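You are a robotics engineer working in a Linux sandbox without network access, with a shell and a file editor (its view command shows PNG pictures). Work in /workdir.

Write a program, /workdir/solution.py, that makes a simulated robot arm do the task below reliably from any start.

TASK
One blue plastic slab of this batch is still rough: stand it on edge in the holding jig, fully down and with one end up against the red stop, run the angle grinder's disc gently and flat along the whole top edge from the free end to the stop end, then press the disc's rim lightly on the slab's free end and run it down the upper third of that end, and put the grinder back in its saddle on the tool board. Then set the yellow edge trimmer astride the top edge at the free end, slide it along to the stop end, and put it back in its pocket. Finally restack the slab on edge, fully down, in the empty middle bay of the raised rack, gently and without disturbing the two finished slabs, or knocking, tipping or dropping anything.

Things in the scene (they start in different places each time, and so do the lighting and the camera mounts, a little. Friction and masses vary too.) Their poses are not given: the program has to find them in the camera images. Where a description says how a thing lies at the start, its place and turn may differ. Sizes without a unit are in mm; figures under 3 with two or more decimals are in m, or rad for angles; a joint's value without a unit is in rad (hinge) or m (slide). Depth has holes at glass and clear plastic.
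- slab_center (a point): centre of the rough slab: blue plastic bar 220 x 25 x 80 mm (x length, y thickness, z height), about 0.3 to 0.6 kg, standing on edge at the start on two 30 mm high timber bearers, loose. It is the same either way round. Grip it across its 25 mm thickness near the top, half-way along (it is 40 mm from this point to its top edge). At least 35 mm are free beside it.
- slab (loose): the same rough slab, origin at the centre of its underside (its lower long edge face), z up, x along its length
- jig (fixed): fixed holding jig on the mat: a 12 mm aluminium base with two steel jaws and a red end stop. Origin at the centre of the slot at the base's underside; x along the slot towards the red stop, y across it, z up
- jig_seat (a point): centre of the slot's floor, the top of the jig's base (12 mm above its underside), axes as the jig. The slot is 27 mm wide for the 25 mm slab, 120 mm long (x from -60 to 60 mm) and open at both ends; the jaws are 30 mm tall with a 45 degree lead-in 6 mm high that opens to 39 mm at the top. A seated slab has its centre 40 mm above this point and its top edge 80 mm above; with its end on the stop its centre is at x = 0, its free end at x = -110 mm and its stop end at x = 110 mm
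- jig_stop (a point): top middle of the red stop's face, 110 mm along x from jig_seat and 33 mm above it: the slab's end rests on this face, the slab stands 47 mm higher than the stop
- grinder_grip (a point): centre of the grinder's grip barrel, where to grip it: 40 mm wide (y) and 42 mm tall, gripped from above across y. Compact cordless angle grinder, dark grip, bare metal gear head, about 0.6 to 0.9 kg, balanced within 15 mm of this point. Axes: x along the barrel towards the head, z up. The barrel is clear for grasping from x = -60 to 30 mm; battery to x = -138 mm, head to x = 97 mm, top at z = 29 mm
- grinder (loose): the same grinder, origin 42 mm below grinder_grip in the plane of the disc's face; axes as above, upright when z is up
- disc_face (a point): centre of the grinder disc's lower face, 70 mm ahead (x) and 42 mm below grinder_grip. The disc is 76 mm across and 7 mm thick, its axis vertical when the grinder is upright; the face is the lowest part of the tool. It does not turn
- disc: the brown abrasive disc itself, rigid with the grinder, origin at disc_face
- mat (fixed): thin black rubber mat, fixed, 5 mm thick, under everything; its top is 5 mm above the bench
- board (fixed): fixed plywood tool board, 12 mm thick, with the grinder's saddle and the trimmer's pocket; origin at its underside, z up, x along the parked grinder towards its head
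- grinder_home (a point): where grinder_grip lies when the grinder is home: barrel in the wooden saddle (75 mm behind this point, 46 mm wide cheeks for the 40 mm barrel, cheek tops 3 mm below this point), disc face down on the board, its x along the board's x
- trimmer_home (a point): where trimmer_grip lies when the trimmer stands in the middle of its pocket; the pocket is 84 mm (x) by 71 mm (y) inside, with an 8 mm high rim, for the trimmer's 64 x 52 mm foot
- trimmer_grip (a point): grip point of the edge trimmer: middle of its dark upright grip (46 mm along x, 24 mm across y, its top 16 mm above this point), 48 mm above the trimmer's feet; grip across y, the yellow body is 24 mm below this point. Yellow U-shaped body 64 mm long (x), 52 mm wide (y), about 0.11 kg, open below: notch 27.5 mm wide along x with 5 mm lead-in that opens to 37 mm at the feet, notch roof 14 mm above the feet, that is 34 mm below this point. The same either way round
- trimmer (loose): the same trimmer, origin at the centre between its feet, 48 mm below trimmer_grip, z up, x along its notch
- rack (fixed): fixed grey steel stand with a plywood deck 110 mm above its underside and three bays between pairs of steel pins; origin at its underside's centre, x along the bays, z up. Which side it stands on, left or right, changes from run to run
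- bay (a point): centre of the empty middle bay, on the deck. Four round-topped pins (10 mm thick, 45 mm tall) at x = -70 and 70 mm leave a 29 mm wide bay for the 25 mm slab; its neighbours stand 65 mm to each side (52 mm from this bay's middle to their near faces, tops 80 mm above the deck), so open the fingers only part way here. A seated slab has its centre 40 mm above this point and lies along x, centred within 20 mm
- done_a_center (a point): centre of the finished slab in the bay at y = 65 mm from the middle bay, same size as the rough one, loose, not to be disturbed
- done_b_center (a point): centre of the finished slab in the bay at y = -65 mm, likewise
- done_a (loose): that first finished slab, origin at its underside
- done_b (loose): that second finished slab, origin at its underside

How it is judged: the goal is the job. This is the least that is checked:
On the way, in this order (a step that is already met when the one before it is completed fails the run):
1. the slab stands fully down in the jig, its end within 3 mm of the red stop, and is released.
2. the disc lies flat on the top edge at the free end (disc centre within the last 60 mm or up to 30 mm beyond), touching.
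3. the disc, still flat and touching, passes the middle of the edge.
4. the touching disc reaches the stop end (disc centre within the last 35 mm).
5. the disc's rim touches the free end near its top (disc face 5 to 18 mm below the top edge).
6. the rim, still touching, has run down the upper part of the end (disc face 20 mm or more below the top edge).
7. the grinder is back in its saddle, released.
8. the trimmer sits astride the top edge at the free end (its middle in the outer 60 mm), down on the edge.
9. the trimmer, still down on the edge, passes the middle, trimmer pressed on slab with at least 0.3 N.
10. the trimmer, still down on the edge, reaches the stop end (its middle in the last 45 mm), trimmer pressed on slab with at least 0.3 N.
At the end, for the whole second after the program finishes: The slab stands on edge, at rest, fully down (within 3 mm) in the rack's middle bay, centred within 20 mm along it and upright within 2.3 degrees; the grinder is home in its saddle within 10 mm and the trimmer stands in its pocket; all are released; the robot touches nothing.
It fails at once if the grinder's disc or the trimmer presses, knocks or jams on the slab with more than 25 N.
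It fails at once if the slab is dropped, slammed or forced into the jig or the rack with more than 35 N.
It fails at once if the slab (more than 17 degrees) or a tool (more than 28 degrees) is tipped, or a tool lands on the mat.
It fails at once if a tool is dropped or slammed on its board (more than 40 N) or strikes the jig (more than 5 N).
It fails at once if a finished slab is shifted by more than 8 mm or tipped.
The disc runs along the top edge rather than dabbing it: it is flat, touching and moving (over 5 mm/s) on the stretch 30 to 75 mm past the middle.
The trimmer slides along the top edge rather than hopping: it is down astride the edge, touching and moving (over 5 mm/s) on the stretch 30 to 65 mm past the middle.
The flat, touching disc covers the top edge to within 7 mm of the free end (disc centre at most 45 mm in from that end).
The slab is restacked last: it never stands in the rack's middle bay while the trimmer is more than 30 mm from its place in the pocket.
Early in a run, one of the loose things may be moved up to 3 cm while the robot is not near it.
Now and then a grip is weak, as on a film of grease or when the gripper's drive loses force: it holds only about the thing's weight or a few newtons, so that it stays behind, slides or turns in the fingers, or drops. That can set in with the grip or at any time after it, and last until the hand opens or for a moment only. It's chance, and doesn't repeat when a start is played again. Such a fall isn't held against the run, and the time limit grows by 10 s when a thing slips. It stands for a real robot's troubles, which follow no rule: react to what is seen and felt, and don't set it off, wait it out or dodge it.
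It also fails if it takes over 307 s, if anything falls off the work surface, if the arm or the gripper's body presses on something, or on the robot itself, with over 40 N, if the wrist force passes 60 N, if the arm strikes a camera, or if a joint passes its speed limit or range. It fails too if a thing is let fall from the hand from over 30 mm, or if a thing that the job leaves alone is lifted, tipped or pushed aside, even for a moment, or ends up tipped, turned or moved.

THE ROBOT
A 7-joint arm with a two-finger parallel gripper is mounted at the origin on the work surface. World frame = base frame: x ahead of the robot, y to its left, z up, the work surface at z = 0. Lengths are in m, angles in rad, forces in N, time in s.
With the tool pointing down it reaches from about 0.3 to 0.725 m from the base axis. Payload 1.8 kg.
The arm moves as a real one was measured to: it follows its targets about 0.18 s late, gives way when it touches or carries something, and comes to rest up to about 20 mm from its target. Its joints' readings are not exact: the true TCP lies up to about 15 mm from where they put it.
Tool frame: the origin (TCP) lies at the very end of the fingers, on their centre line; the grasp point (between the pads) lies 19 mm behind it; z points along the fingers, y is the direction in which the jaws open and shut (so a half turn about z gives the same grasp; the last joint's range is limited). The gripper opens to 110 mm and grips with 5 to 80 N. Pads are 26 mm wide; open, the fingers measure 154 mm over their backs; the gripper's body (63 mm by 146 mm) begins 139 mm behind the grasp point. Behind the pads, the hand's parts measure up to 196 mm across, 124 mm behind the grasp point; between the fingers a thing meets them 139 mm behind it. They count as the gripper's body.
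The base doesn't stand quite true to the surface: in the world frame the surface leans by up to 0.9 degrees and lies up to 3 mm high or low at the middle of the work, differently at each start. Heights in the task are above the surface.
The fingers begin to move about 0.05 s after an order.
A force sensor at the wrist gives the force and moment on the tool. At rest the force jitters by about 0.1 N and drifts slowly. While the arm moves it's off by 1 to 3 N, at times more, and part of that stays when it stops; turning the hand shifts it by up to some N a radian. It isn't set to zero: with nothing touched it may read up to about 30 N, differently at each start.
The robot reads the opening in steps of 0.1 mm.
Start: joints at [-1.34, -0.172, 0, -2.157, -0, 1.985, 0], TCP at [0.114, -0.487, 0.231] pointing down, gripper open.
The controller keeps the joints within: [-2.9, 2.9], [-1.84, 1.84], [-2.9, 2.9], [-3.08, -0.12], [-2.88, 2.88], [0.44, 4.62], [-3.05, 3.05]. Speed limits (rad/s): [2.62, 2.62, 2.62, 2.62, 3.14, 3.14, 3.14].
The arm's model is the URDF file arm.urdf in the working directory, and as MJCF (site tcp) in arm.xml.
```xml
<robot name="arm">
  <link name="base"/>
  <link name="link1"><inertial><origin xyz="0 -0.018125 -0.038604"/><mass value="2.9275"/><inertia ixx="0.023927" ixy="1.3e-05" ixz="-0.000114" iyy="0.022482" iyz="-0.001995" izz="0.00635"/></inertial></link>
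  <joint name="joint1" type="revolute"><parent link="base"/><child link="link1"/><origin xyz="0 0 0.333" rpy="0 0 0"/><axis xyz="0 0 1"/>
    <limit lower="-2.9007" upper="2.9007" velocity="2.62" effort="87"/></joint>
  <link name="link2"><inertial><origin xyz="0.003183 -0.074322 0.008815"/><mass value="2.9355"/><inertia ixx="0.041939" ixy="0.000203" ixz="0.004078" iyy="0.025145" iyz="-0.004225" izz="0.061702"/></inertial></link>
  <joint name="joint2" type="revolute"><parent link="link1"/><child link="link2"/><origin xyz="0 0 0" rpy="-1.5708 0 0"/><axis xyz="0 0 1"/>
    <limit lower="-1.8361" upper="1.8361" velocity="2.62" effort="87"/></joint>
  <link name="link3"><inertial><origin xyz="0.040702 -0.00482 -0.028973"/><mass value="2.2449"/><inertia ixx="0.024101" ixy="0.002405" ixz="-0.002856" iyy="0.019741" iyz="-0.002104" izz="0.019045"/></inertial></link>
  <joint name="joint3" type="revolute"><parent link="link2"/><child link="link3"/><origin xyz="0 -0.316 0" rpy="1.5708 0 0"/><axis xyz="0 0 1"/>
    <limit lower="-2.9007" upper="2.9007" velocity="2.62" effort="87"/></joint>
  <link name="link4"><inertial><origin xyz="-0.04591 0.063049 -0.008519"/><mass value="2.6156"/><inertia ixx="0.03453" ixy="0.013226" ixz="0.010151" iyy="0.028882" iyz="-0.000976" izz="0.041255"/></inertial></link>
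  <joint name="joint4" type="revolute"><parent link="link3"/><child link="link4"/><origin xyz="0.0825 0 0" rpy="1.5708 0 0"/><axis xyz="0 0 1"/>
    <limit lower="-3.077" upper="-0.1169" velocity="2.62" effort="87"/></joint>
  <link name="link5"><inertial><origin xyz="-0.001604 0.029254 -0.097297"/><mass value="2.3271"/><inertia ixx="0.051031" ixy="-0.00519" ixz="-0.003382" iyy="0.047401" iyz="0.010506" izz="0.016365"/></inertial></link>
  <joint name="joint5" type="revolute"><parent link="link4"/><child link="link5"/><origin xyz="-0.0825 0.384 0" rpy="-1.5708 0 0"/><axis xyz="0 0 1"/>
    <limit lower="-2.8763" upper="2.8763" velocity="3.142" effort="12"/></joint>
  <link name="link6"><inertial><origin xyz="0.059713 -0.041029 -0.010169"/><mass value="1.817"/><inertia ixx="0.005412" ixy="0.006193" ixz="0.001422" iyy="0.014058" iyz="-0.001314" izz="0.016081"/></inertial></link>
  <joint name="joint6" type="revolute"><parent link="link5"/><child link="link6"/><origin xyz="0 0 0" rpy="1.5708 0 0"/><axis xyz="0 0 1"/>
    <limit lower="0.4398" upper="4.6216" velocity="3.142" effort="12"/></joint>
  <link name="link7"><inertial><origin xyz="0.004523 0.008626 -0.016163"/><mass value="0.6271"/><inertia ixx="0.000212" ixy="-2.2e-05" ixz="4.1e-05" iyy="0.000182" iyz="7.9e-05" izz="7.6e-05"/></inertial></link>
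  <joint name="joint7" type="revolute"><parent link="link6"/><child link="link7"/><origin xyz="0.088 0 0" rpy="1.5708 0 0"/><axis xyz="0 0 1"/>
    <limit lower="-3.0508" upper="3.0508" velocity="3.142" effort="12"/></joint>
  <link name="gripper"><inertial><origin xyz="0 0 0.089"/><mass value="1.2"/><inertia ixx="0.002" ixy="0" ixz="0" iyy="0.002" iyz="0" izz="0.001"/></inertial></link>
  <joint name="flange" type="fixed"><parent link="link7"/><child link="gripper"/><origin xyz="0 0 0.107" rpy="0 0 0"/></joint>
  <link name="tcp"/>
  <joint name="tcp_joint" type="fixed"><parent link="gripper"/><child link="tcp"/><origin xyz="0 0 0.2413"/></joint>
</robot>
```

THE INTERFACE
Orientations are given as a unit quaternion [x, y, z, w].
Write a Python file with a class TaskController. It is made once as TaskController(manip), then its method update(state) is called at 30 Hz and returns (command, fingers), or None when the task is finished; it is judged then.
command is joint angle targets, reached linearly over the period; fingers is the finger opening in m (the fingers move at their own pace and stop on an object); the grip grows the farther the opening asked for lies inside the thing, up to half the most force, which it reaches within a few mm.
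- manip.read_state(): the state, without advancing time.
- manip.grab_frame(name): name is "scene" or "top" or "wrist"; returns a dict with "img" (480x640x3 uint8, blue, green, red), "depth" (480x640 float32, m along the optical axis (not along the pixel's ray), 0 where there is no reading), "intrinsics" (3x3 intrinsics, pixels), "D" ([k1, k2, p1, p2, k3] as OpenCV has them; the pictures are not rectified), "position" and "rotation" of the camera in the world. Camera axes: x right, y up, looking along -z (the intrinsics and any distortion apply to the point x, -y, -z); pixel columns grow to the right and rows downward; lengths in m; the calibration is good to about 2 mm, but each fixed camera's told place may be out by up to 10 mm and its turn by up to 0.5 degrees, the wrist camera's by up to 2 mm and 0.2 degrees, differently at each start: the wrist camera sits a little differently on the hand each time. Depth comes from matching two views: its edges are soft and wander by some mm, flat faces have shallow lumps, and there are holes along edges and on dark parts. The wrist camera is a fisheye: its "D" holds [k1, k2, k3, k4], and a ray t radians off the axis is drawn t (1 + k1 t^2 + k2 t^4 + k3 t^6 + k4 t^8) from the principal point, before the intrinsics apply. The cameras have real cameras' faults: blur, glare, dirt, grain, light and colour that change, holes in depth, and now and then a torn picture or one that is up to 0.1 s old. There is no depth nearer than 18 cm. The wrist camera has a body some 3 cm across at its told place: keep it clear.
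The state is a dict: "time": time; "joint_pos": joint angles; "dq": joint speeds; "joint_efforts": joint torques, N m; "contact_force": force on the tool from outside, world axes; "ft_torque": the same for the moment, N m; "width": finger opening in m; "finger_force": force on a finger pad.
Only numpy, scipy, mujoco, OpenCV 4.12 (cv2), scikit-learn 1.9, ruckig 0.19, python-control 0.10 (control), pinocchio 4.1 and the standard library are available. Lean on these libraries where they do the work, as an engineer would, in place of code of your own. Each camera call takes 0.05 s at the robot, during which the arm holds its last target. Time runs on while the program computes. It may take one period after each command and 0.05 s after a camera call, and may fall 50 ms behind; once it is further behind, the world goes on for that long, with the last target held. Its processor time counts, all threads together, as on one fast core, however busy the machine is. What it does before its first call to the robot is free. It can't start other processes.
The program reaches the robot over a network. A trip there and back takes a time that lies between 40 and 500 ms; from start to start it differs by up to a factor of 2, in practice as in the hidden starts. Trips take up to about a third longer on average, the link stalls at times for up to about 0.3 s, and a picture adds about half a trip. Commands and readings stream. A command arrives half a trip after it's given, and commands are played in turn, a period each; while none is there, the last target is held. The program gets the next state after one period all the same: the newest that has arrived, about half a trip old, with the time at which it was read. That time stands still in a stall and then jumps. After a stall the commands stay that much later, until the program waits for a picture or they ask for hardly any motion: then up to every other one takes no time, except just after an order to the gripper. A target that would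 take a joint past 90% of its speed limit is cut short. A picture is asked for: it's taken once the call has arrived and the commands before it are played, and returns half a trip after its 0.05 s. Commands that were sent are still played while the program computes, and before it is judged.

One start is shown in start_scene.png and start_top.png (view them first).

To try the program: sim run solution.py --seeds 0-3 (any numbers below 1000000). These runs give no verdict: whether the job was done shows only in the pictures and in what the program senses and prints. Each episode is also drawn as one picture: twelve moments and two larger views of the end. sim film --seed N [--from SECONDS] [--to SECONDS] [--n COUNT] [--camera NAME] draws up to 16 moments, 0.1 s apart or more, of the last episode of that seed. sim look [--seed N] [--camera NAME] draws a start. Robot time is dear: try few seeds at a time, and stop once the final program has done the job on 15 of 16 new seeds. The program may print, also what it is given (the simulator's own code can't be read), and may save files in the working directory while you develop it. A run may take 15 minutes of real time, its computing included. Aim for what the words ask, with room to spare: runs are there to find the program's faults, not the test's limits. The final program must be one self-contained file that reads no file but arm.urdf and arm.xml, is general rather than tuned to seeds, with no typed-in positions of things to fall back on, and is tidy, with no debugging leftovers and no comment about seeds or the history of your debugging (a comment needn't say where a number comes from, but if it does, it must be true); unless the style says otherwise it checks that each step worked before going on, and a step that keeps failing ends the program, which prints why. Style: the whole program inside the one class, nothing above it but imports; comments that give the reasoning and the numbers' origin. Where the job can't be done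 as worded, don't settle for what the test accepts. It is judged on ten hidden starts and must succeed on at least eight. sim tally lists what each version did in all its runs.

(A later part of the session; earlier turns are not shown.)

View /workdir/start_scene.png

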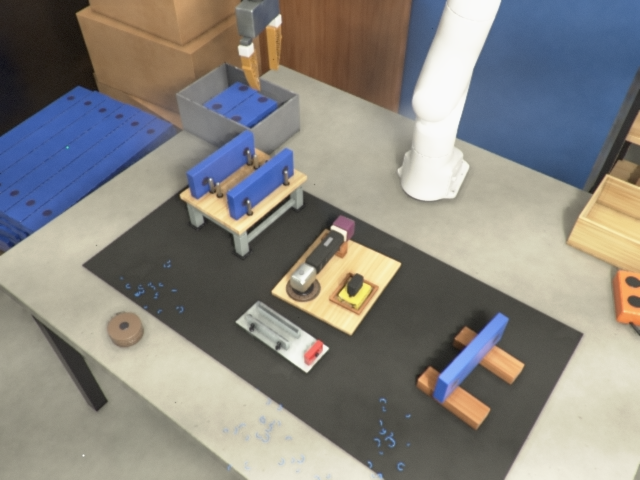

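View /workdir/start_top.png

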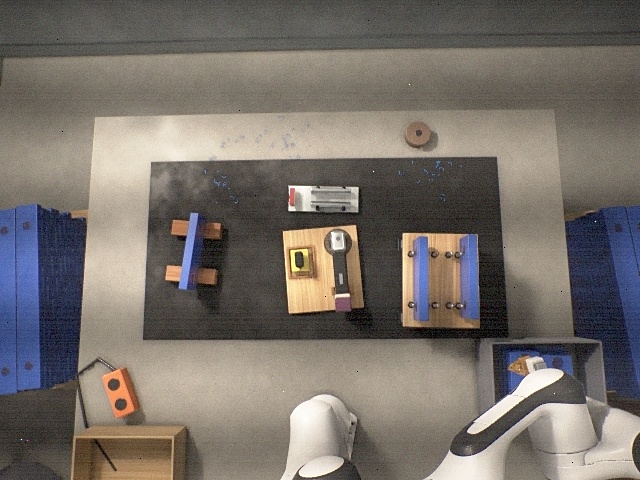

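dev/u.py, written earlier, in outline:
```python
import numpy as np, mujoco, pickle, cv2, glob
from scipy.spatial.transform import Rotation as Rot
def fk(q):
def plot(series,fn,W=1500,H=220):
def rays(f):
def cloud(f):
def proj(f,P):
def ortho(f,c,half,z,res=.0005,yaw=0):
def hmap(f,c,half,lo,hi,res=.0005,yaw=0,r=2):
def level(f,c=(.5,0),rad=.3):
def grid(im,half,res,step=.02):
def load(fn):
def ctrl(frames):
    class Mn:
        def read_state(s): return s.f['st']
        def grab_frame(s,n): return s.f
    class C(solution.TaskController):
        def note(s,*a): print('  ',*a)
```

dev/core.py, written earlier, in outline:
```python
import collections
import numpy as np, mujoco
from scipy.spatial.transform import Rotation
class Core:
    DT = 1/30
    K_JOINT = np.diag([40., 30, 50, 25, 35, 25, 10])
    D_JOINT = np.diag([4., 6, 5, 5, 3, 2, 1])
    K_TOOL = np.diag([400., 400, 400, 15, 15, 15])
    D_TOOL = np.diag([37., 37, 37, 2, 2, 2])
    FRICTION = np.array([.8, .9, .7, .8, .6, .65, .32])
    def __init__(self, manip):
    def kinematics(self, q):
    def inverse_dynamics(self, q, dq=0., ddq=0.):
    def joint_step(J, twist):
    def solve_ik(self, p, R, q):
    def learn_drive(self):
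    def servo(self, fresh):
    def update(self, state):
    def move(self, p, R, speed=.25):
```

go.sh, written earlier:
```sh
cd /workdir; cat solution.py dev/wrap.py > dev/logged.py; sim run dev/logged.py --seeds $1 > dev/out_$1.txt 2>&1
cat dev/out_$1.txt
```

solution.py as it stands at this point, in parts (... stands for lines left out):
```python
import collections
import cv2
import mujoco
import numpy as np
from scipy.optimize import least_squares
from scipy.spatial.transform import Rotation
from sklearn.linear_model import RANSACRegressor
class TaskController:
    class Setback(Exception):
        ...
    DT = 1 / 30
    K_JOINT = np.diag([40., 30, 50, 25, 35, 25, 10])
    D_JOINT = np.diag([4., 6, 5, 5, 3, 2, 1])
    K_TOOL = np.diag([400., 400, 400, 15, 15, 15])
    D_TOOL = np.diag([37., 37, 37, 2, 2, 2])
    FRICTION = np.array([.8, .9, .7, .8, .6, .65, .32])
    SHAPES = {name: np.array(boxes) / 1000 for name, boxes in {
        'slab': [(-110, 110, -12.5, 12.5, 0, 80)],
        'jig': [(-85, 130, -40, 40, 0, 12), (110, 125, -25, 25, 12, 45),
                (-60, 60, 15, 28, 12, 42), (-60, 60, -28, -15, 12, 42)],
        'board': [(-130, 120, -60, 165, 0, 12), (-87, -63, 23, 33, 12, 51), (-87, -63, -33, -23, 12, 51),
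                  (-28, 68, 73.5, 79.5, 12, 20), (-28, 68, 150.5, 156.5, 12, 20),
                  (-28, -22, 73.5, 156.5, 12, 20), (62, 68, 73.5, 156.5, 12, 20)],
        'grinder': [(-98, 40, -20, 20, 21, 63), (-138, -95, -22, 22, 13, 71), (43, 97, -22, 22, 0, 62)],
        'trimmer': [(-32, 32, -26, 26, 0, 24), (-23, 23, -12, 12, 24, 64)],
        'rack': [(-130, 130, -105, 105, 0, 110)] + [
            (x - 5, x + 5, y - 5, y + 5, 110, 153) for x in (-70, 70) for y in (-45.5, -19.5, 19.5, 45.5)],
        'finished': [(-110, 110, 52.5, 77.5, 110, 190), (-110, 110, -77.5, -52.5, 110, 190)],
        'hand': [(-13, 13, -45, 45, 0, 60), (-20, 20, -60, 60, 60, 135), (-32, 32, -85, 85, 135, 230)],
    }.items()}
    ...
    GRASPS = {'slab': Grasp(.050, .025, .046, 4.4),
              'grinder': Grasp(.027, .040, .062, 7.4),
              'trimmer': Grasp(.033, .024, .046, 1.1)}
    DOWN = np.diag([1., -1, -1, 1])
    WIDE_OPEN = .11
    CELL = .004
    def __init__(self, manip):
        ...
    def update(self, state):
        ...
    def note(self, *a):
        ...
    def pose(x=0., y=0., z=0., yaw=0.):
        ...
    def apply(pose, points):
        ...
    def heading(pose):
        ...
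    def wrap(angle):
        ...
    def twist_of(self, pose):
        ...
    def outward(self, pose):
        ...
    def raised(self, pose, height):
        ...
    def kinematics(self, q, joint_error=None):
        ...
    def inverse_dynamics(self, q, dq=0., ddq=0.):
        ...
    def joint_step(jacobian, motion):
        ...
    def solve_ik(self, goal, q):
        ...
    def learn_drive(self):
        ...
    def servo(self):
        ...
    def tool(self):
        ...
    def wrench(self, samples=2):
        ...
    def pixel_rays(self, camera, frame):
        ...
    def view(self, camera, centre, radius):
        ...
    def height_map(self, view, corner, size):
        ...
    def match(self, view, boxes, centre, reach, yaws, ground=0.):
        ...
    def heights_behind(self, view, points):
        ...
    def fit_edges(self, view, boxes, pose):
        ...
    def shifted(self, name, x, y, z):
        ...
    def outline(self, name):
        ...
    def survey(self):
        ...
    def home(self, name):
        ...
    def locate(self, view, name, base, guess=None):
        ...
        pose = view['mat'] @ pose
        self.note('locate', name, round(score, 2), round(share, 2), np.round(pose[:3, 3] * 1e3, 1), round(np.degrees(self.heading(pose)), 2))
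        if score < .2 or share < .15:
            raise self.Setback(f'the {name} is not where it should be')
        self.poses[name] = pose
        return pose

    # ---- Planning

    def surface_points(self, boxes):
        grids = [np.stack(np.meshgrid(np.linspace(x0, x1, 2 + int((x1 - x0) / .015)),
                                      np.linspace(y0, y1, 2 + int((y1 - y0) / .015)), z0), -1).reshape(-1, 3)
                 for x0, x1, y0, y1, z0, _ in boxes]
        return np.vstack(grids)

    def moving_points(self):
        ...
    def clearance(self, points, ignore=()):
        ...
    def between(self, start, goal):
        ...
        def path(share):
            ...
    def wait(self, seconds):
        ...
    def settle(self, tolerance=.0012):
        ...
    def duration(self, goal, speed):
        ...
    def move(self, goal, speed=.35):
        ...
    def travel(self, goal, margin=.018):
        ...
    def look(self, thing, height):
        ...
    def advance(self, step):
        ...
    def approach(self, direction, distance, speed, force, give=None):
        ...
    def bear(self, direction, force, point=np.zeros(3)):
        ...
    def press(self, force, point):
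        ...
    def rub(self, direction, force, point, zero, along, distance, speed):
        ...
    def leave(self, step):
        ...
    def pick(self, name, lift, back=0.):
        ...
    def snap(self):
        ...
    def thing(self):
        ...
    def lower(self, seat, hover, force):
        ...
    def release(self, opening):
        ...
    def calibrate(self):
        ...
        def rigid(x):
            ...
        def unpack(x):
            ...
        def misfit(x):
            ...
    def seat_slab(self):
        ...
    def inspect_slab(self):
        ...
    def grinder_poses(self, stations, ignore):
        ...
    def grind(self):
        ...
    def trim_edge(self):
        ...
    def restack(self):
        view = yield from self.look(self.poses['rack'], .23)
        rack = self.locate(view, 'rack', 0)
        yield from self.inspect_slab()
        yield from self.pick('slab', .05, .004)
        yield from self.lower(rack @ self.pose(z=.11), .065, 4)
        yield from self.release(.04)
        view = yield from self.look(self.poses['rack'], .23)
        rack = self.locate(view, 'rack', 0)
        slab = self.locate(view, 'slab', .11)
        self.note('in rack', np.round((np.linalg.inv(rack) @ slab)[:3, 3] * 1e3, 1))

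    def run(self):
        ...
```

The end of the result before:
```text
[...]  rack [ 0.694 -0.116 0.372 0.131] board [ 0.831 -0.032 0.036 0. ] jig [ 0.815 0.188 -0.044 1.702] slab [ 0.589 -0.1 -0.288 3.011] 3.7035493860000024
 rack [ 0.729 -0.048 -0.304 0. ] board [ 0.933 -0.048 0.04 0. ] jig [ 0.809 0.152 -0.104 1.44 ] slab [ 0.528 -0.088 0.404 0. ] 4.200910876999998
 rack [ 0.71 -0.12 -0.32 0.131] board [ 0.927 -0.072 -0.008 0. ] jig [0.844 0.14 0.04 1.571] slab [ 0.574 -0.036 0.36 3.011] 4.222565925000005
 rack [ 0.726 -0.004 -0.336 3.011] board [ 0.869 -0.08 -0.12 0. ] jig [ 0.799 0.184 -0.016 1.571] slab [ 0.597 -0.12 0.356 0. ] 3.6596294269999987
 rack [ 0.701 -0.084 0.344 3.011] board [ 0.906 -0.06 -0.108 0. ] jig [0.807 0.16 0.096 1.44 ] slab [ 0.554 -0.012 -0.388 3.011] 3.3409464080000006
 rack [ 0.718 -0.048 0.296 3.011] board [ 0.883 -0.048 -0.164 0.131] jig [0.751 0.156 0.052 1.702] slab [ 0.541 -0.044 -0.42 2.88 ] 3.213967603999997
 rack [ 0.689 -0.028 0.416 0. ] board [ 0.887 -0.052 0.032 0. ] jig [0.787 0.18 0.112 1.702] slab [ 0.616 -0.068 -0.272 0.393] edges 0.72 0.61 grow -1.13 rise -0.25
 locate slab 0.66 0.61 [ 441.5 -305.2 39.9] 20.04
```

```bash
cd /workdir; cat >> dev/go.sh <<'E'
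for f in $(grep -o 'data/r_[0-9]*' dev/out_$1.txt); do echo == $f; [ -z "$2" ] && grep -v edges $f.txt; done
E
time bash dev/go.sh 2
```

```text
seed 2: ran (42.01 s, 2.19 s of it while the program computed)
  peaks (forces smoothed over 0.04 s; joint_speed as a share of its limit): {'wrist_N': 6.93, 'joint_speed': 0.54}
  printed:
    data/r_1799216523909
    Stopped: the jig is not where it should be
seed 2 drawn, picture: /workdir/pics/film_14_2.png
1 run
== data/r_1799216523909
0.0 survey rack [ 0.693 -0.004 -0.404  3.011]
0.0 survey board [ 0.883  0.    -0.064  6.152]
0.0 survey jig [ 0.784  0.208 -0.024  1.571]
0.0 survey slab [ 0.54  -0.028  0.444  3.011]
2.2 travel [0. 0.]
5.9 locate rack 0.64 0.38 [ 486.2 -426.1    5.9] -8.39
5.9 travel [0. 0.]
8.7 locate board 0.88 0.63 [505.7 -83.3   9.7] -5.0
8.7 travel [0. 0.]
11.2 locate board 0.78 0.54 [503.5 -78.7   8.2] -4.81
11.2 travel [0. 0.]
13.5 locate jig 0.85 0.61 [706.  -41.1  11. ] 86.51
13.5 travel [0. 0.]
17.6 locate jig 0.88 0.63 [709.  -43.6  10.9] 86.54
17.6 calib [ 8.4  5.6 -3.1 22.6 -8.3  1.1 -1.2  0.   1.6 -0.  -0.   0.9  9.9 -2.8] cost 4.4 1.9
17.6 travel [0. 0.]
21.2 locate slab 0.75 0.67 [463.4 442.7  36.9] -7.02
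26.0 grip slab 0.022940000000000002 39.99721293934272 [ 1.5 -0.6 51. ] [ 0.02 -0.4  -0.71 -0.19  0.02  0.03]
26.9 load [-0.01 -0.09 -4.68 -0.01  0.05  0.  ] 0.022940000000000002 39.99687301698941
26.9 travel [0.01  0.002]
35.2 lower True [-2.1  0.7 -0. ] [-0.8  0.   4.4]
37.5 stop True [ 0.5  0.3 12.1]
39.4 travel [0. 0.]
40.6 locate jig -0.15 0.0 [758.7 -80.2   2.3] 79.02

real	0m50.294s
user	0m0.046s
sys	0m0.027s
```

```bash
cd /workdir; python - <<'E'
s=open('solution.py').read()
def rep(a,b,n=1):
    global s
    assert s.count(a)>=1,a
    s=s.replace(a,b)
rep("""    # ---- Planning
""","""    def refine(self, view, name):
        pose, share = self.fit_edges(view, self.SHAPES[name], np.linalg.inv(view['mat']) @ self.poses[name] * np.array([[1], [1], [1], [1]]))
        pose = view['mat'] @ pose
        self.note('refine', name, round(share, 2), np.round((np.linalg.inv(self.poses[name]) @ pose)[:3, 3] * 1e3, 1), round(np.degrees(self.heading(pose) - self.heading(self.poses[name])), 2))
        if share > .15:
            self.poses[name] = pose
        return self.poses[name]

    # ---- Planning
""")
rep("np.linalg.inv(view['mat']) @ self.poses[name] * np.array([[1], [1], [1], [1]]))","self.pose(*known[:2, 3], 0, self.heading(known)))")
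rep("""    def refine(self, view, name):
""","""    def refine(self, view, name):
        known = np.linalg.inv(view['mat']) @ self.poses[name]
""")
for n in ('jig','board','rack'): rep(f"        self.locate(view, '{n}', 0)" if n!='rack' else "rack = self.locate(view, 'rack', 0)", f"        self.refine(view, '{n}')" if n!='rack' else "rack = self.refine(view, 'rack')")
open('solution.py','w').write(s)
E
time bash dev/go.sh 2
```

```text
seed 2: ran (143.21 s, 3.64 s of it while the program computed)
  peaks (forces smoothed over 0.04 s; joint_speed as a share of its limit): {'wrist_N': 10.32, 'joint_speed': 0.54}
  printed:
    data/r_1799216586186
seed 2 drawn, picture: /workdir/pics/film_15_2.png
1 run
== data/r_1799216586186
0.0 survey rack [ 0.693 -0.004 -0.404  3.011]
0.0 survey board [ 0.883  0.    -0.064  6.152]
0.0 survey jig [ 0.784  0.208 -0.024  1.571]
0.0 survey slab [ 0.54  -0.028  0.444  3.011]
3.0 travel [0. 0.]
6.7 locate rack 0.64 0.39 [ 486.3 -425.8    5.8] -8.26
6.7 travel [0. 0.]
9.6 locate board 0.88 0.64 [505.8 -83.3   9.7] -5.06
9.6 travel [0. 0.]
12.0 locate board 0.78 0.54 [503.5 -78.7   8.3] -4.79
12.0 travel [0. 0.]
14.2 locate jig 0.84 0.62 [705.9 -41.1  11. ] 86.52
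14.2 travel [0. 0.]
18.3 locate jig 0.87 0.65 [709.  -43.5  10.9] 86.51
18.3 calib [ 7.2  5.7 -2.8 22.6 -8.7  1.1 -1.2  0.   1.6  0.1 -0.   1.1  9.9 -4. ] cost 4.6 1.9
18.3 travel [0. 0.]
21.9 locate slab 0.75 0.67 [464.2 442.8  37.7] -7.05
26.7 grip slab 0.022940000000000002 39.99626353715939 [ 1.8 -0.7 50.9] [ 0.18 -0.25 -1.19 -0.08  0.    0.03]
27.6 load [-0.01 -0.09 -4.89  0.    0.02  0.01] 0.022940000000000002 39.99562512535704
27.6 travel [0.02  0.012]
35.6 lower True [-2.2  0.7  3.3] [-0.7  0.1  4.6]
38.2 stop True [ 1.2 -0.1 15.4]
40.1 travel [0. 0.]
42.0 refine jig 0.49 [-0.  -0.2 -0. ] -0.12
42.0 locate slab 0.72 0.74 [700.5 -28.6  15.6] 85.9
42.0 slab in jig [ 0.4 -0.2 12. ]
42.0 travel [0. 0.]
45.5 refine board 0.52 [0.1 0.2 0.1] 0.01
45.5 locate grinder 0.81 0.49 [494.  -65.9  14.5] -4.95
45.5 on board [-3.9 -0.2  0. ]
50.4 grip grinder 0.037944 40.00089329256298 [ 1.  -1.2 28.3] [ 0.23  0.37 -0.73  0.08 -0.08 -0.05]
51.5 load [ 0.15 -0.05 -8.17 -0.01 -0.05 -0.01] 0.037944 39.997236613198766
51.5 grinder yaw -59.99999999999999 0.03198088826273573
51.5 travel [0.07  0.001]
57.7 touch True [-2.4  1.7 -0.5]
64.5 rub [2.97 4.11 5.48] 0.0063
65.1 grinder yaw -100.0 0.012214239836820379
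65.1 travel [0. 0.]
70.6 touch True [ 0.5 12.2 -0.2]
73.1 rub [1.76 2.33 3.34] 0.0028
74.1 travel [0.002 0.05 ]
80.3 lower True [-2.5 -0.3  0.1] [-1.6  0.2  4.4]
82.4 travel [0. 0.]
83.4 refine board 0.52 [-0.  -0.1  0. ] -0.01
83.4 locate grinder 0.83 0.49 [495.3 -67.7  14.5] -5.41
83.4 on board [-2.5 -1.8 -0. ]
83.4 travel [0. 0.]
85.8 refine jig 0.52 [-0.5  0.1  0. ] -0.03
85.8 locate slab 0.71 0.7 [700.6 -29.1  15.6] 86.38
85.8 slab in jig [ 0.4 -0.4 12. ]
85.8 travel [0. 0.]
88.8 refine board 0.62 [-1.1  0.6 -0. ] -0.07
88.8 locate trimmer 0.82 0.64 [532.6  47.4  15.8] -5.41
88.8 on board [5.3 0.7 0. ]
93.4 grip trimmer 0.0217 39.99990797427927 [ 1.  -1.4 34.2] [ 0.03  0.06 -0.55  0.03 -0.   -0.  ]
94.3 load [-0.06 -0.19 -1.11 -0.    0.01  0.  ] 0.0217 39.99995799185399
94.3 travel [0.08  0.001]
101.3 lower True [ 0.6  0.7 -0.1] [-0.7  0.2  5.4]
107.3 rub [2.59 3.7  5.15] 0.0056
107.9 travel [0.   0.06]
113.7 lower True [-0.9 -1.9 -0.2] [-2.5 -0.2  6.1]
115.6 travel [0. 0.]
116.9 refine board 0.62 [-0.1 -0.1  0. ] 0.06
116.9 locate trimmer 0.85 0.62 [527.7  45.4  15.8] -6.29
116.9 on board [ 0.8 -1.7  0. ]
116.9 travel [0.03 0.  ]
120.4 refine rack 0.36 [ 0.1 -0.1 -0.1] 0.06
120.4 travel [0.   0.03]
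123.7 refine jig 0.5 [ 0.2  0.  -0. ] 0.04
123.7 locate slab 0.71 0.75 [700.5 -28.3  15.6] 86.31
123.7 slab in jig [ 1.  -0.3 12. ]
128.3 grip slab 0.022816 39.998231889344424 [ 0.5  1.1 51. ] [-0.3   0.47 -0.54  0.13  0.13 -0.01]
129.8 load [ 0.14  0.01 -4.72 -0.01  0.02  0.01] 0.022816 39.9967683032537
129.8 travel [0.15  0.042]
138.8 lower True [-2.6 -0.5  0.1] [-1.5  0.5  5.5]
140.6 travel [0. 0.]
141.8 refine rack 0.34 [ 0.  -0.   0.1] 0.09
141.8 locate slab 0.75 0.72 [ 486.3 -407.5  109. ] -8.35
141.8 in rack [ -4.1  -1.3 110. ]

real	2m41.827s
user	0m0.066s
sys	0m0.003s
```

View /workdir/pics/film_15_2.png

```bash
cd /workdir; cat > dev/pl.py <<'E'
import sys
from u import *
L,F=load(sys.argv[1]); a,b=(float(sys.argv[2]),float(sys.argv[3])) if len(sys.argv)>2 else (0,999)
L=[l for l in L if a<=l['time']<=b]; t=np.array([l['time'] for l in L]); g=lambda k:np.array([l[k] for l in L])
P=np.array([fk(q)[0] for q in g('joint_pos')]); R=np.array([fk(q)[0] for q in g('q_ref')]); Rd=np.array([np.interp(t-.2,t,x) for x in R.T]).T
plot([('pos-mean mm',t,list((P-P.mean(0)).T*1e3)),('err mm',t,list(((P-Rd)*1e3).clip(-10,10).T)),('q err mrad',t,list((g('joint_pos')-np.array([np.interp(t-.2,t,x) for x in g('q_ref').T]).T).T.clip(-.02,.02)*1e3)),('F',t,list((g('contact_force')-g('contact_force')[0]).T)),('M',t,list(g('ft_torque').T)),('finger/width',t,[g('finger_force'),g('width').clip(0,.06)*1e3])],'m.png',H=200)
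E
python dev/pl.py r_1799216586186 22 84; python - <<'E'
import sys; sys.path.insert(0,'dev')
from u import *
L,F=load('r_1799216586186'); H=[f for f in F if f['held']]; print(len(H),L[-1]['drive'])
def dv(f,lo,hi): 
    a=cv2.applyColorMap(np.clip((f['depth']-lo)/(hi-lo)*255,0,255).astype(np.uint8),cv2.COLORMAP_TURBO); a[f['depth']==0]=0; return a
cv2.imwrite('m2.png',np.hstack([cv2.resize(np.vstack([H[i]['img'][100:360,200:400],dv(H[i],.17,.26)[100:360,200:400]]),None,fx=2,fy=2) for i in (1,3,4,7,10)]))
E
```

View /workdir/m.png

View /workdir/m2.png

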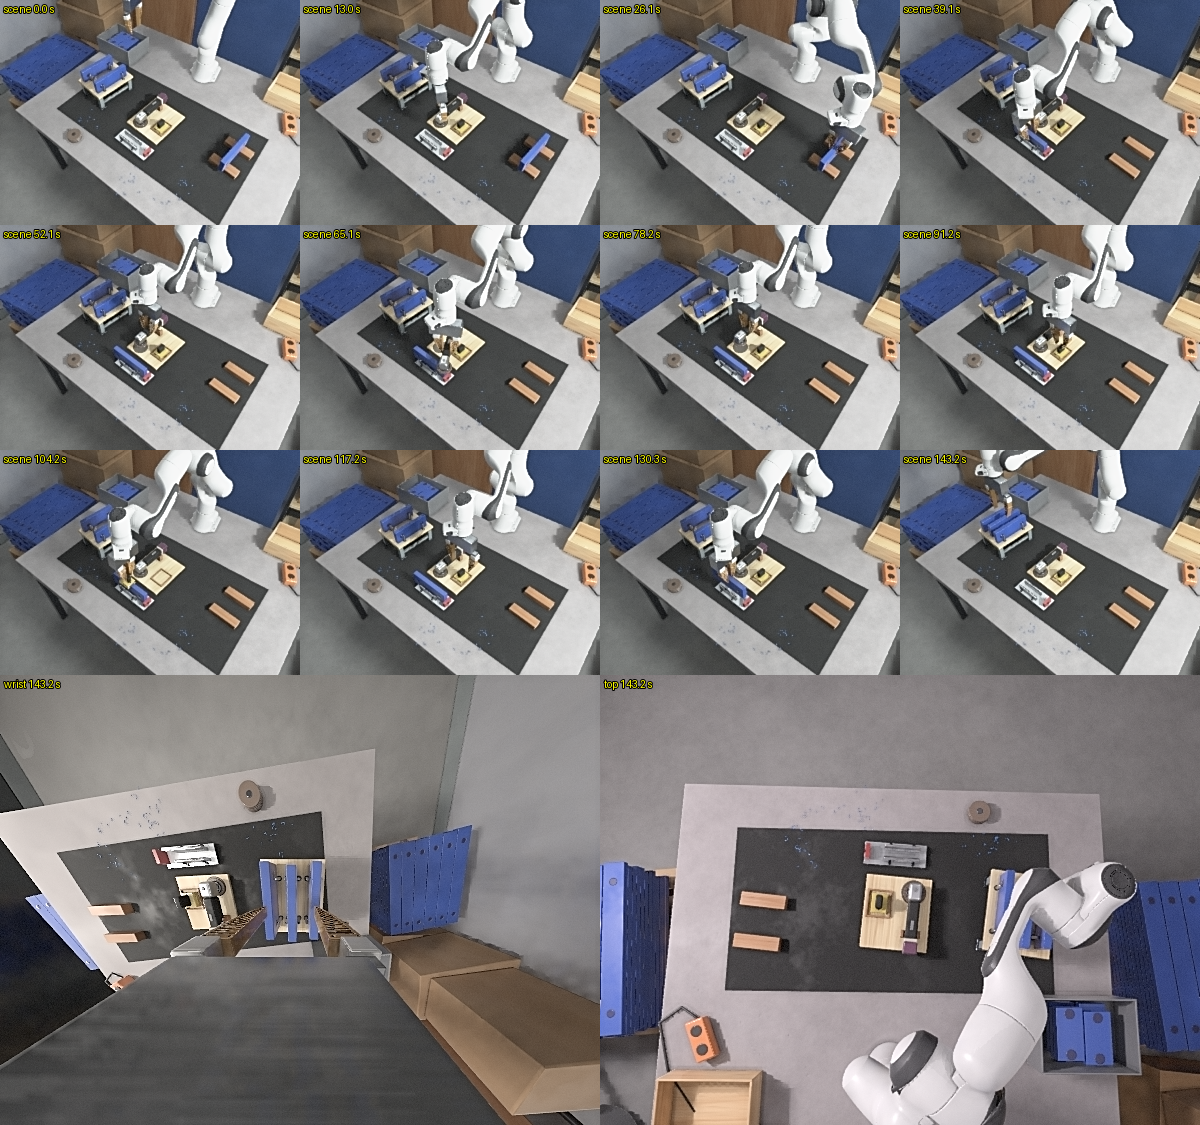

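```text
11 [ 0.7602  1.255   0.8802  0.7576  0.8481  0.7393  0.3211 -0.6681 -0.9554 -0.4389  0.4344  0.0887 -0.0125 -0.0118  0.0237]
```

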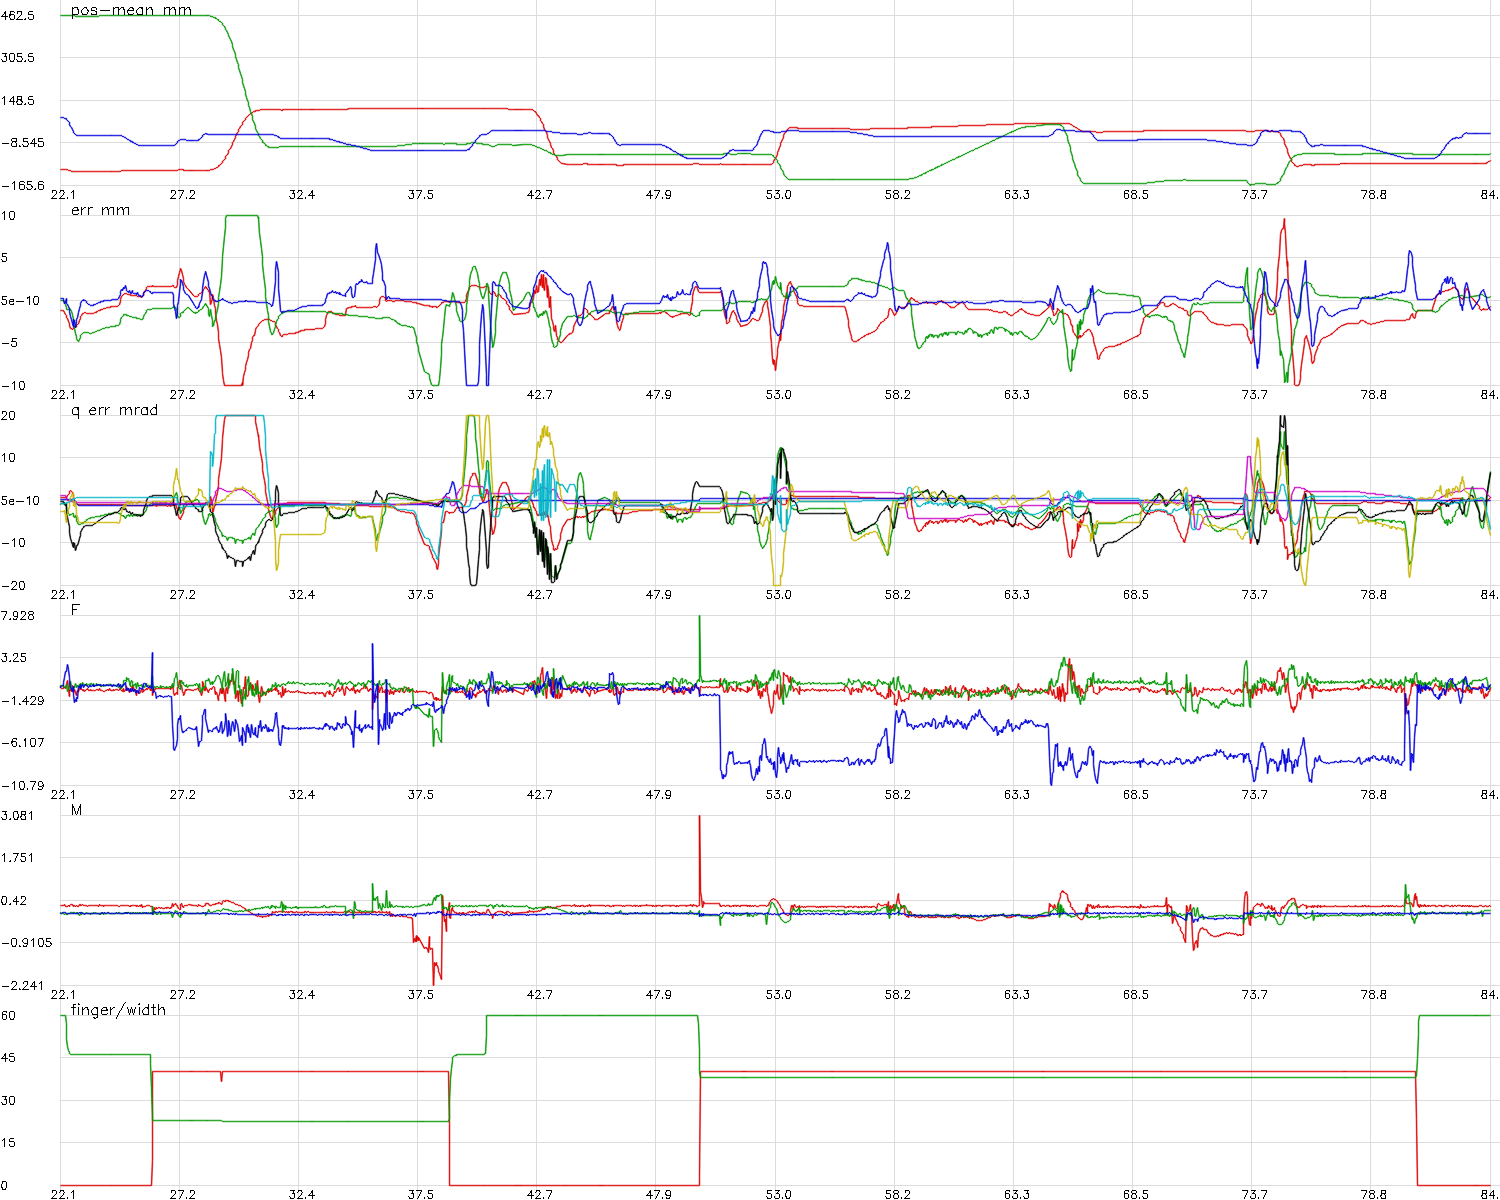

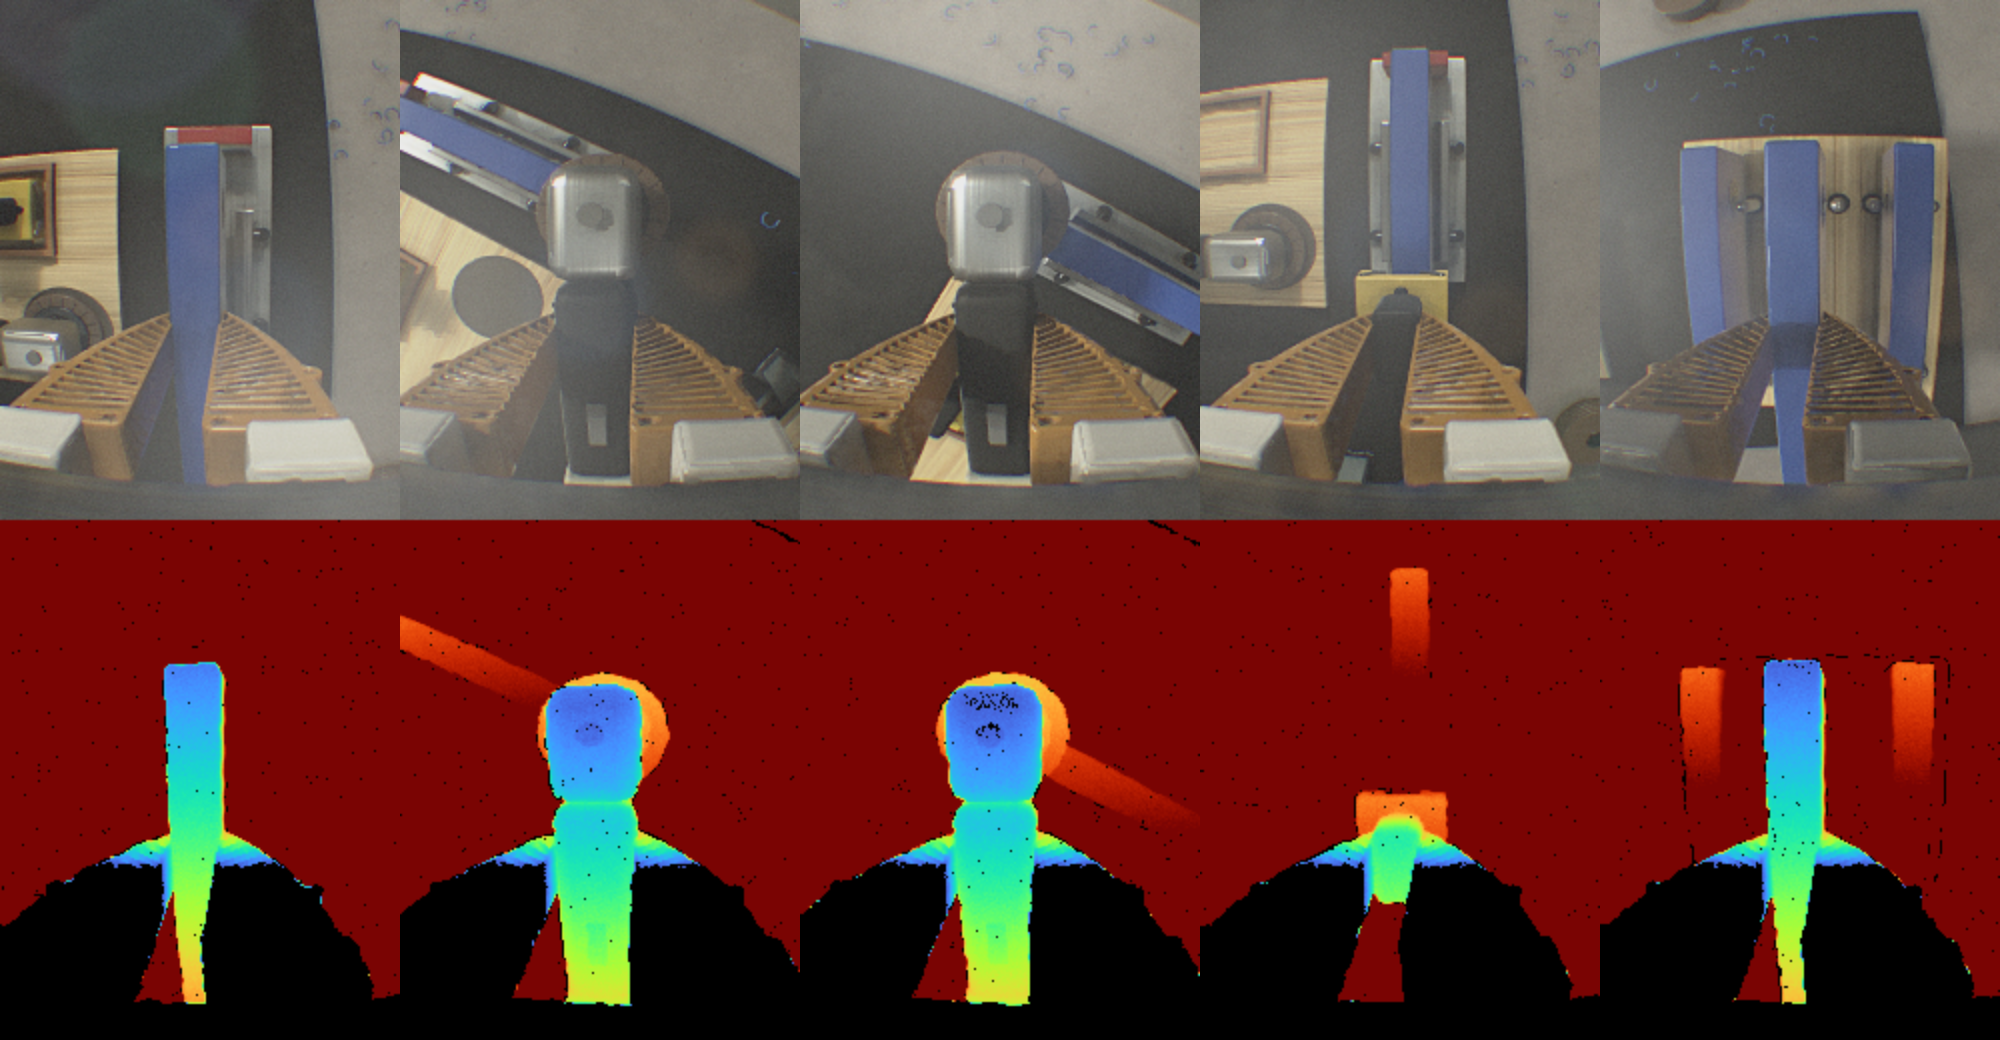

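```bash
cd /workdir; cat > dev/a8.py <<'E'
import sys
from u import *
from core import Core
L,F=load(sys.argv[1]); t=np.array([l['time'] for l in L]); g=lambda k:np.array([l[k] for l in L])
q,c,dq,tau=g('joint_pos'),g('cmd'),g('dq'),g('joint_efforts')
R=[];G=[];T=[]
for i in range(15,len(L)):
    if np.abs(c[i-12:i]-c[i]).max()<.002 and abs(dq[i]).max()<.01:
        D.qpos[:]=q[i]; D.qvel[:]=0; mujoco.mj_forward(M,D); J=np.zeros((6,7)); mujoco.mj_jacSite(M,D,J[:3],J[3:],0)
        u=(Core.K_JOINT+J.T@Core.K_TOOL@J)@(c[i-6]-q[i]); R.append(tau[i]-D.qfrc_bias-u); G.append(np.c_[D.qfrc_bias,u,np.ones(7)]); T.append(t[i])
R=np.array(R);G=np.array(G); print(len(R),R.mean(0),R.std(0),tau[0])
for j in range(7):
    x=np.linalg.lstsq(G[:,j],R[:,j],rcond=None)[0]; print(j+1,x,np.std(G[:,j]@x-R[:,j]))
plot([('res',np.array(T),list(R.T)),('fric',t,list(g('drive')[:,:7].T)),('bias',t,list(g('drive')[:,7:14].T)),('trim',t,list(g('trim').T))],'m.png',H=250)
k=(t>28.5)&(t<29.4); print(np.c_[t[k],g('finger_force')[k],g('width')[k]*1e3,g('contact_force')[k]])
E
python dev/a8.py r_1799216586186
```

View /workdir/m.png

```text
421 [-0.5524  0.5965 -0.3923 -1.2695 -0.0283 -0.9793  0.0156] [0.5998 0.4331 0.6726 0.7048 0.3697 0.5684 0.0097] [ -0.144  -27.5166  -0.3499  25.5737   0.7567   2.7416   0.0198]
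1 [ 0.     -0.4464 -0.4076] 0.34297533132201247
2 [ 0.0069 -0.1455  0.3673] 0.30945199132949563
3 [ 0.5443 -0.5977 -0.5111] 0.3534881126078452
4 [ 0.1479 -0.2995 -3.6761] 0.302659725353538
5 [ 0.2673 -0.3379 -0.1331] 0.10491804929032149
6 [ 0.2199 -0.5665 -0.6812] 0.05502468073243538
7 [-1.5534 -0.0069  0.0149] 0.009477827589598876
[[ 28.525   39.9956  22.94    -0.3594  -2.1459 -15.2464]
 [ 28.5667  39.9956  22.94    -0.2611  -2.5999 -15.1619]
 [ 28.6     39.9956  22.94    -0.313   -2.3777 -15.3608]
 [ 28.6333  39.9956  22.94    -0.069   -2.3143 -15.2707]
 [ 28.6667  39.9957  22.94    -0.0714  -2.5761 -15.1909]
 [ 28.7     39.9956  22.94    -0.0203  -2.3742 -15.0155]
 [ 28.7333  39.9956  22.94    -0.0772  -2.2673 -14.9518]
 [ 28.7667  39.9956  22.94    -0.867   -2.0071 -15.0145]
 [ 28.8     39.9955  22.94    -0.5103  -2.075  -14.9048]
 [ 28.8333  39.9955  22.94    -0.6529  -1.7706 -14.7218]
 [ 28.8583  39.9955  22.94    -1.0056  -1.5756 -15.1549]
 [ 28.9     39.9956  22.94    -1.541   -1.5642 -15.2506]
 [ 28.9333  39.9954  22.94    -1.0903  -1.6106 -15.4233]
 [ 28.9667  39.9954  22.94    -0.8398  -1.8236 -15.3514]
 [ 29.      39.9953  22.94    -0.2091  -2.1876 -14.531 ]
 [ 29.0333  36.4708  22.816   -0.7951  -2.6424 -14.2139]
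 [ 29.0667  40.0167  22.568   -0.1499  -3.1229 -15.5771]
 [ 29.0917  39.9992  22.568   -0.7455  -2.5337 -15.3207]
 [ 29.1333  39.9991  22.568   -0.2393  -1.7813 -15.2975]
 [ 29.1667  39.999   22.568   -1.1291  -1.1937 -14.8688]
 [ 29.2     39.9989  22.568   -1.7119  -2.4431 -14.1068]
 [ 29.2333  39.9989  22.568   -0.5557  -2.8121 -13.275 ]
 [ 29.2667  39.9988  22.568   -0.1149  -2.4686 -14.2513]
 [ 29.3     39.9988  22.568   -0.7288  -2.2293 -15.8296]
 [ 29.3333  39.9987  22.568    0.207   -1.3675 -15.2895]
 [ 29.3667  39.9986  22.568    0.9227  -3.0805 -14.0578]]
```

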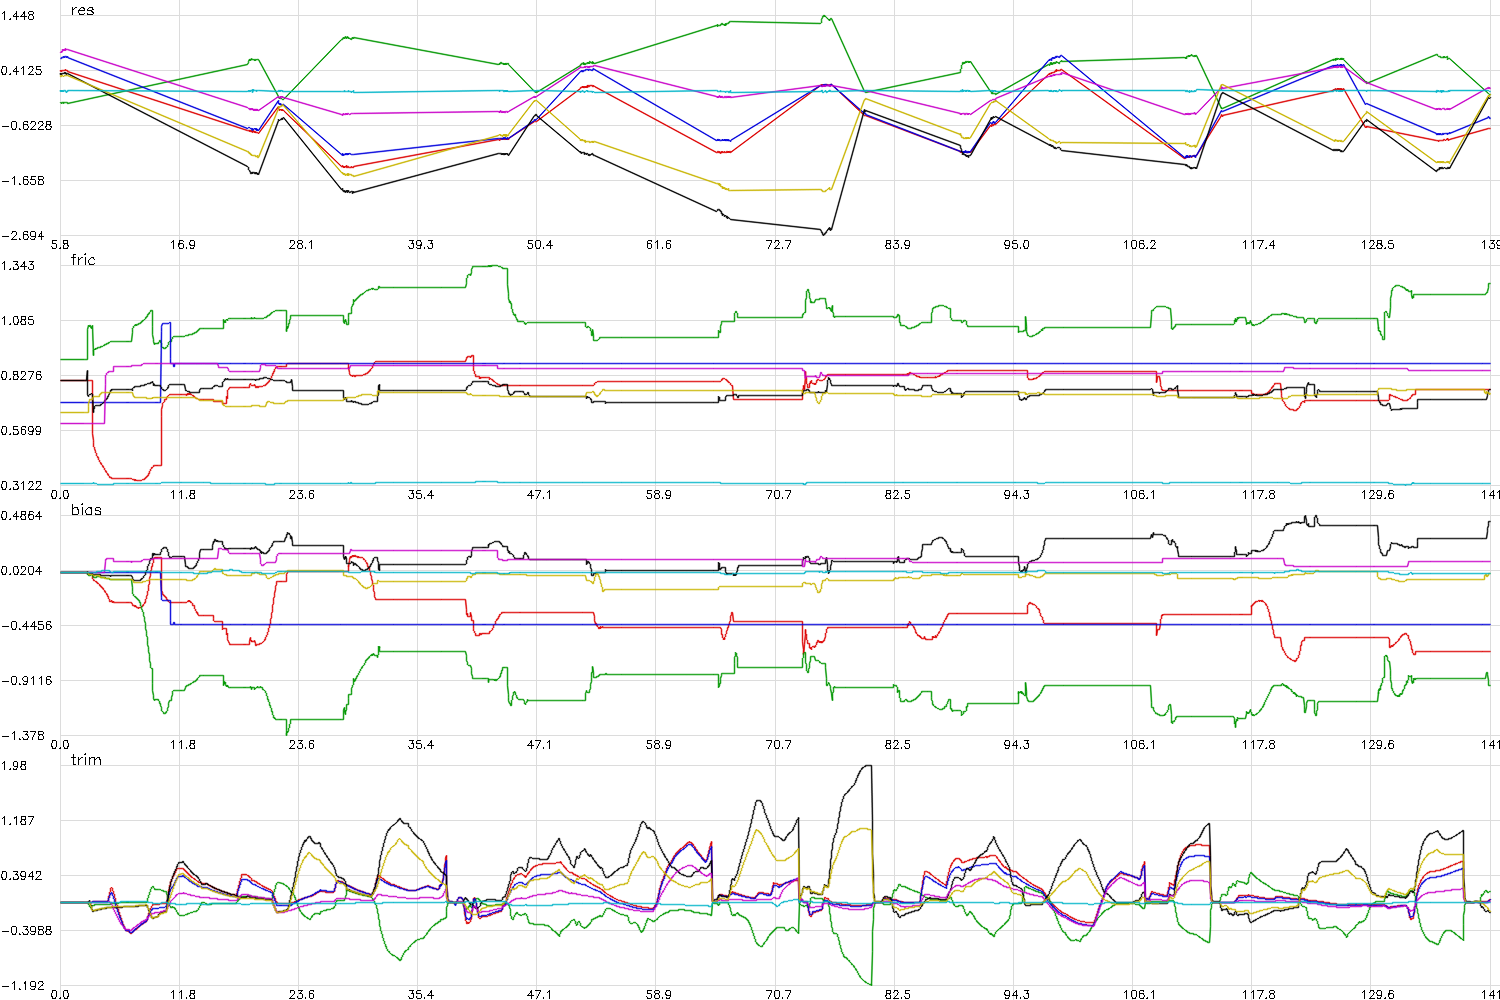

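```bash
cd /workdir; cat > dev/a9.py <<'E'
import sys
from u import *
L,F=load(sys.argv[1]); t=np.array([l['time'] for l in L]); g=lambda k:np.array([l[k] for l in L])
q,c,dq,tau=g('joint_pos'),g('cmd'),g('dq'),g('joint_efforts')
idx=[i for i in range(15,len(L)) if np.abs(c[i-10:i-2]-c[i-6]).max()<.003 and abs(dq[i]).max()<.015]
print(len(idx))
for off in (0,.1,.15,.2,.2413,.3):
  A=[];b=[]
  for i in idx:
    D.qpos[:]=q[i]; D.qvel[:]=0; mujoco.mj_forward(M,D); J=np.zeros((6,7)); mujoco.mj_jac(M,D,J[:3],J[3:],D.site_xpos[0]-off*D.site_xmat[0].reshape(3,3)[:,2],8)
    e=c[i-6]-q[i]; A.append(np.c_[np.diag(e),J[:3].T@J[:3]@e,J[3:].T@J[3:]@e,np.eye(7),D.qfrc_bias]); b.append(tau[i]-D.qfrc_bias)
  A=np.vstack(A); b=np.ravel(b); x=np.linalg.lstsq(A,b,rcond=None)[0]; print(off,(A@x-b).reshape(-1,7).std(0),'\n   ',x[:9].round(1),x[9:])
E
python dev/a9.py r_1799216586186;python dev/a9.py r_1799216523909
```

```text
571
0 [0.2892 0.2966 0.2584 0.3518 0.1094 0.2428 0.0169] 
    [ 35.4  77.9  77.2  31.4  19.5  12.    8.  234.1  16.9] [-0.4657  1.3678 -0.2446 -1.0712  0.0211 -0.5715  0.0091  0.0422]
0.1 [0.2152 0.1673 0.1908 0.2321 0.0822 0.1659 0.0154] 
    [ 32.7  57.6  72.8  26.7  25.4  16.6   8.3 304.4  16.6] [-0.4417  0.7935 -0.2399 -0.717   0.021  -0.3956  0.0098  0.0251]
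0.15 [0.1658 0.1078 0.1403 0.164  0.0606 0.1138 0.0139] 
    [ 33.9  46.5  68.1  25.6  28.8  19.3   8.6 340.4  16.3] [-0.4305  0.4699 -0.2374 -0.5131  0.0196 -0.2877  0.0107  0.0159]
0.2 [0.1206 0.0739 0.0826 0.0959 0.0344 0.0549 0.0119] 
    [ 37.4  35.9  61.6  25.8  32.   22.1   9.  372.3  15.8] [-0.4218  0.1533 -0.2353 -0.3095  0.0169 -0.1742  0.0119  0.0071]
0.2413 [0.1145 0.0797 0.0605 0.049  0.0159 0.0139 0.0107] 
    [ 42.4  28.4  55.   27.4  34.3  24.3   9.4 392.4  15.3] [-0.4176 -0.078  -0.2338 -0.157   0.0137 -0.0838  0.0133  0.0011]
0.3 [0.179  0.1115 0.1347 0.0594 0.0396 0.072  0.0117] 
    [ 52.3  21.1  44.3  31.7  36.7  26.7  10.3 406.9  14.3] [-0.4174 -0.318  -0.2325  0.0093  0.0078  0.0245  0.0159 -0.0046]
133
0 [0.3057 0.1707 0.2371 0.382  0.0934 0.1324 0.0221] 
    [ 53.4  73.1  55.4  24.5  13.7  -0.2   4.4 191.2  19.7] [-0.4458  2.8945 -0.3101 -1.7848 -0.0099 -0.5788  0.002   0.082 ]
0.1 [0.2304 0.0889 0.1634 0.2894 0.0774 0.1063 0.0239] 
    [ 45.7  56.9  54.8  21.7  18.8   5.8   3.9 264.2  20.2] [-0.4509  1.716  -0.2938 -1.1322  0.0114 -0.438   0.0006  0.0502]
0.15 [0.1829 0.047  0.1172 0.2251 0.0627 0.0831 0.0228] 
    [ 42.3  46.   54.4  21.2  22.6  10.3   4.2 309.4  19.9] [-0.4411  1.0007 -0.2708 -0.7404  0.0218 -0.34    0.0014  0.031 ]
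0.2 [0.1297 0.0489 0.0652 0.1491 0.0424 0.0512 0.0195] 
    [ 39.9  33.4  53.9  22.   27.3  16.    5.2 357.8  19. ] [-0.4175  0.2461 -0.2331 -0.3314  0.0302 -0.2235  0.0041  0.0107]
0.2413 [0.0922 0.0854 0.0439 0.0826 0.024  0.0212 0.0148] 
    [ 39.3  22.4  53.4  24.   31.7  21.5   6.7 396.8  17.7] [-0.3845 -0.3456 -0.1888 -0.0155  0.0341 -0.1179  0.0081 -0.0051]
0.3 [0.1199 0.1341 0.1281 0.0531 0.0327 0.0477 0.0082] 
    [ 41.9   7.6  52.7  29.4  38.3  29.8   9.8 440.7  14.8] [-0.3148 -0.9748 -0.1062  0.3088  0.0315  0.0295  0.0167 -0.0218]
```

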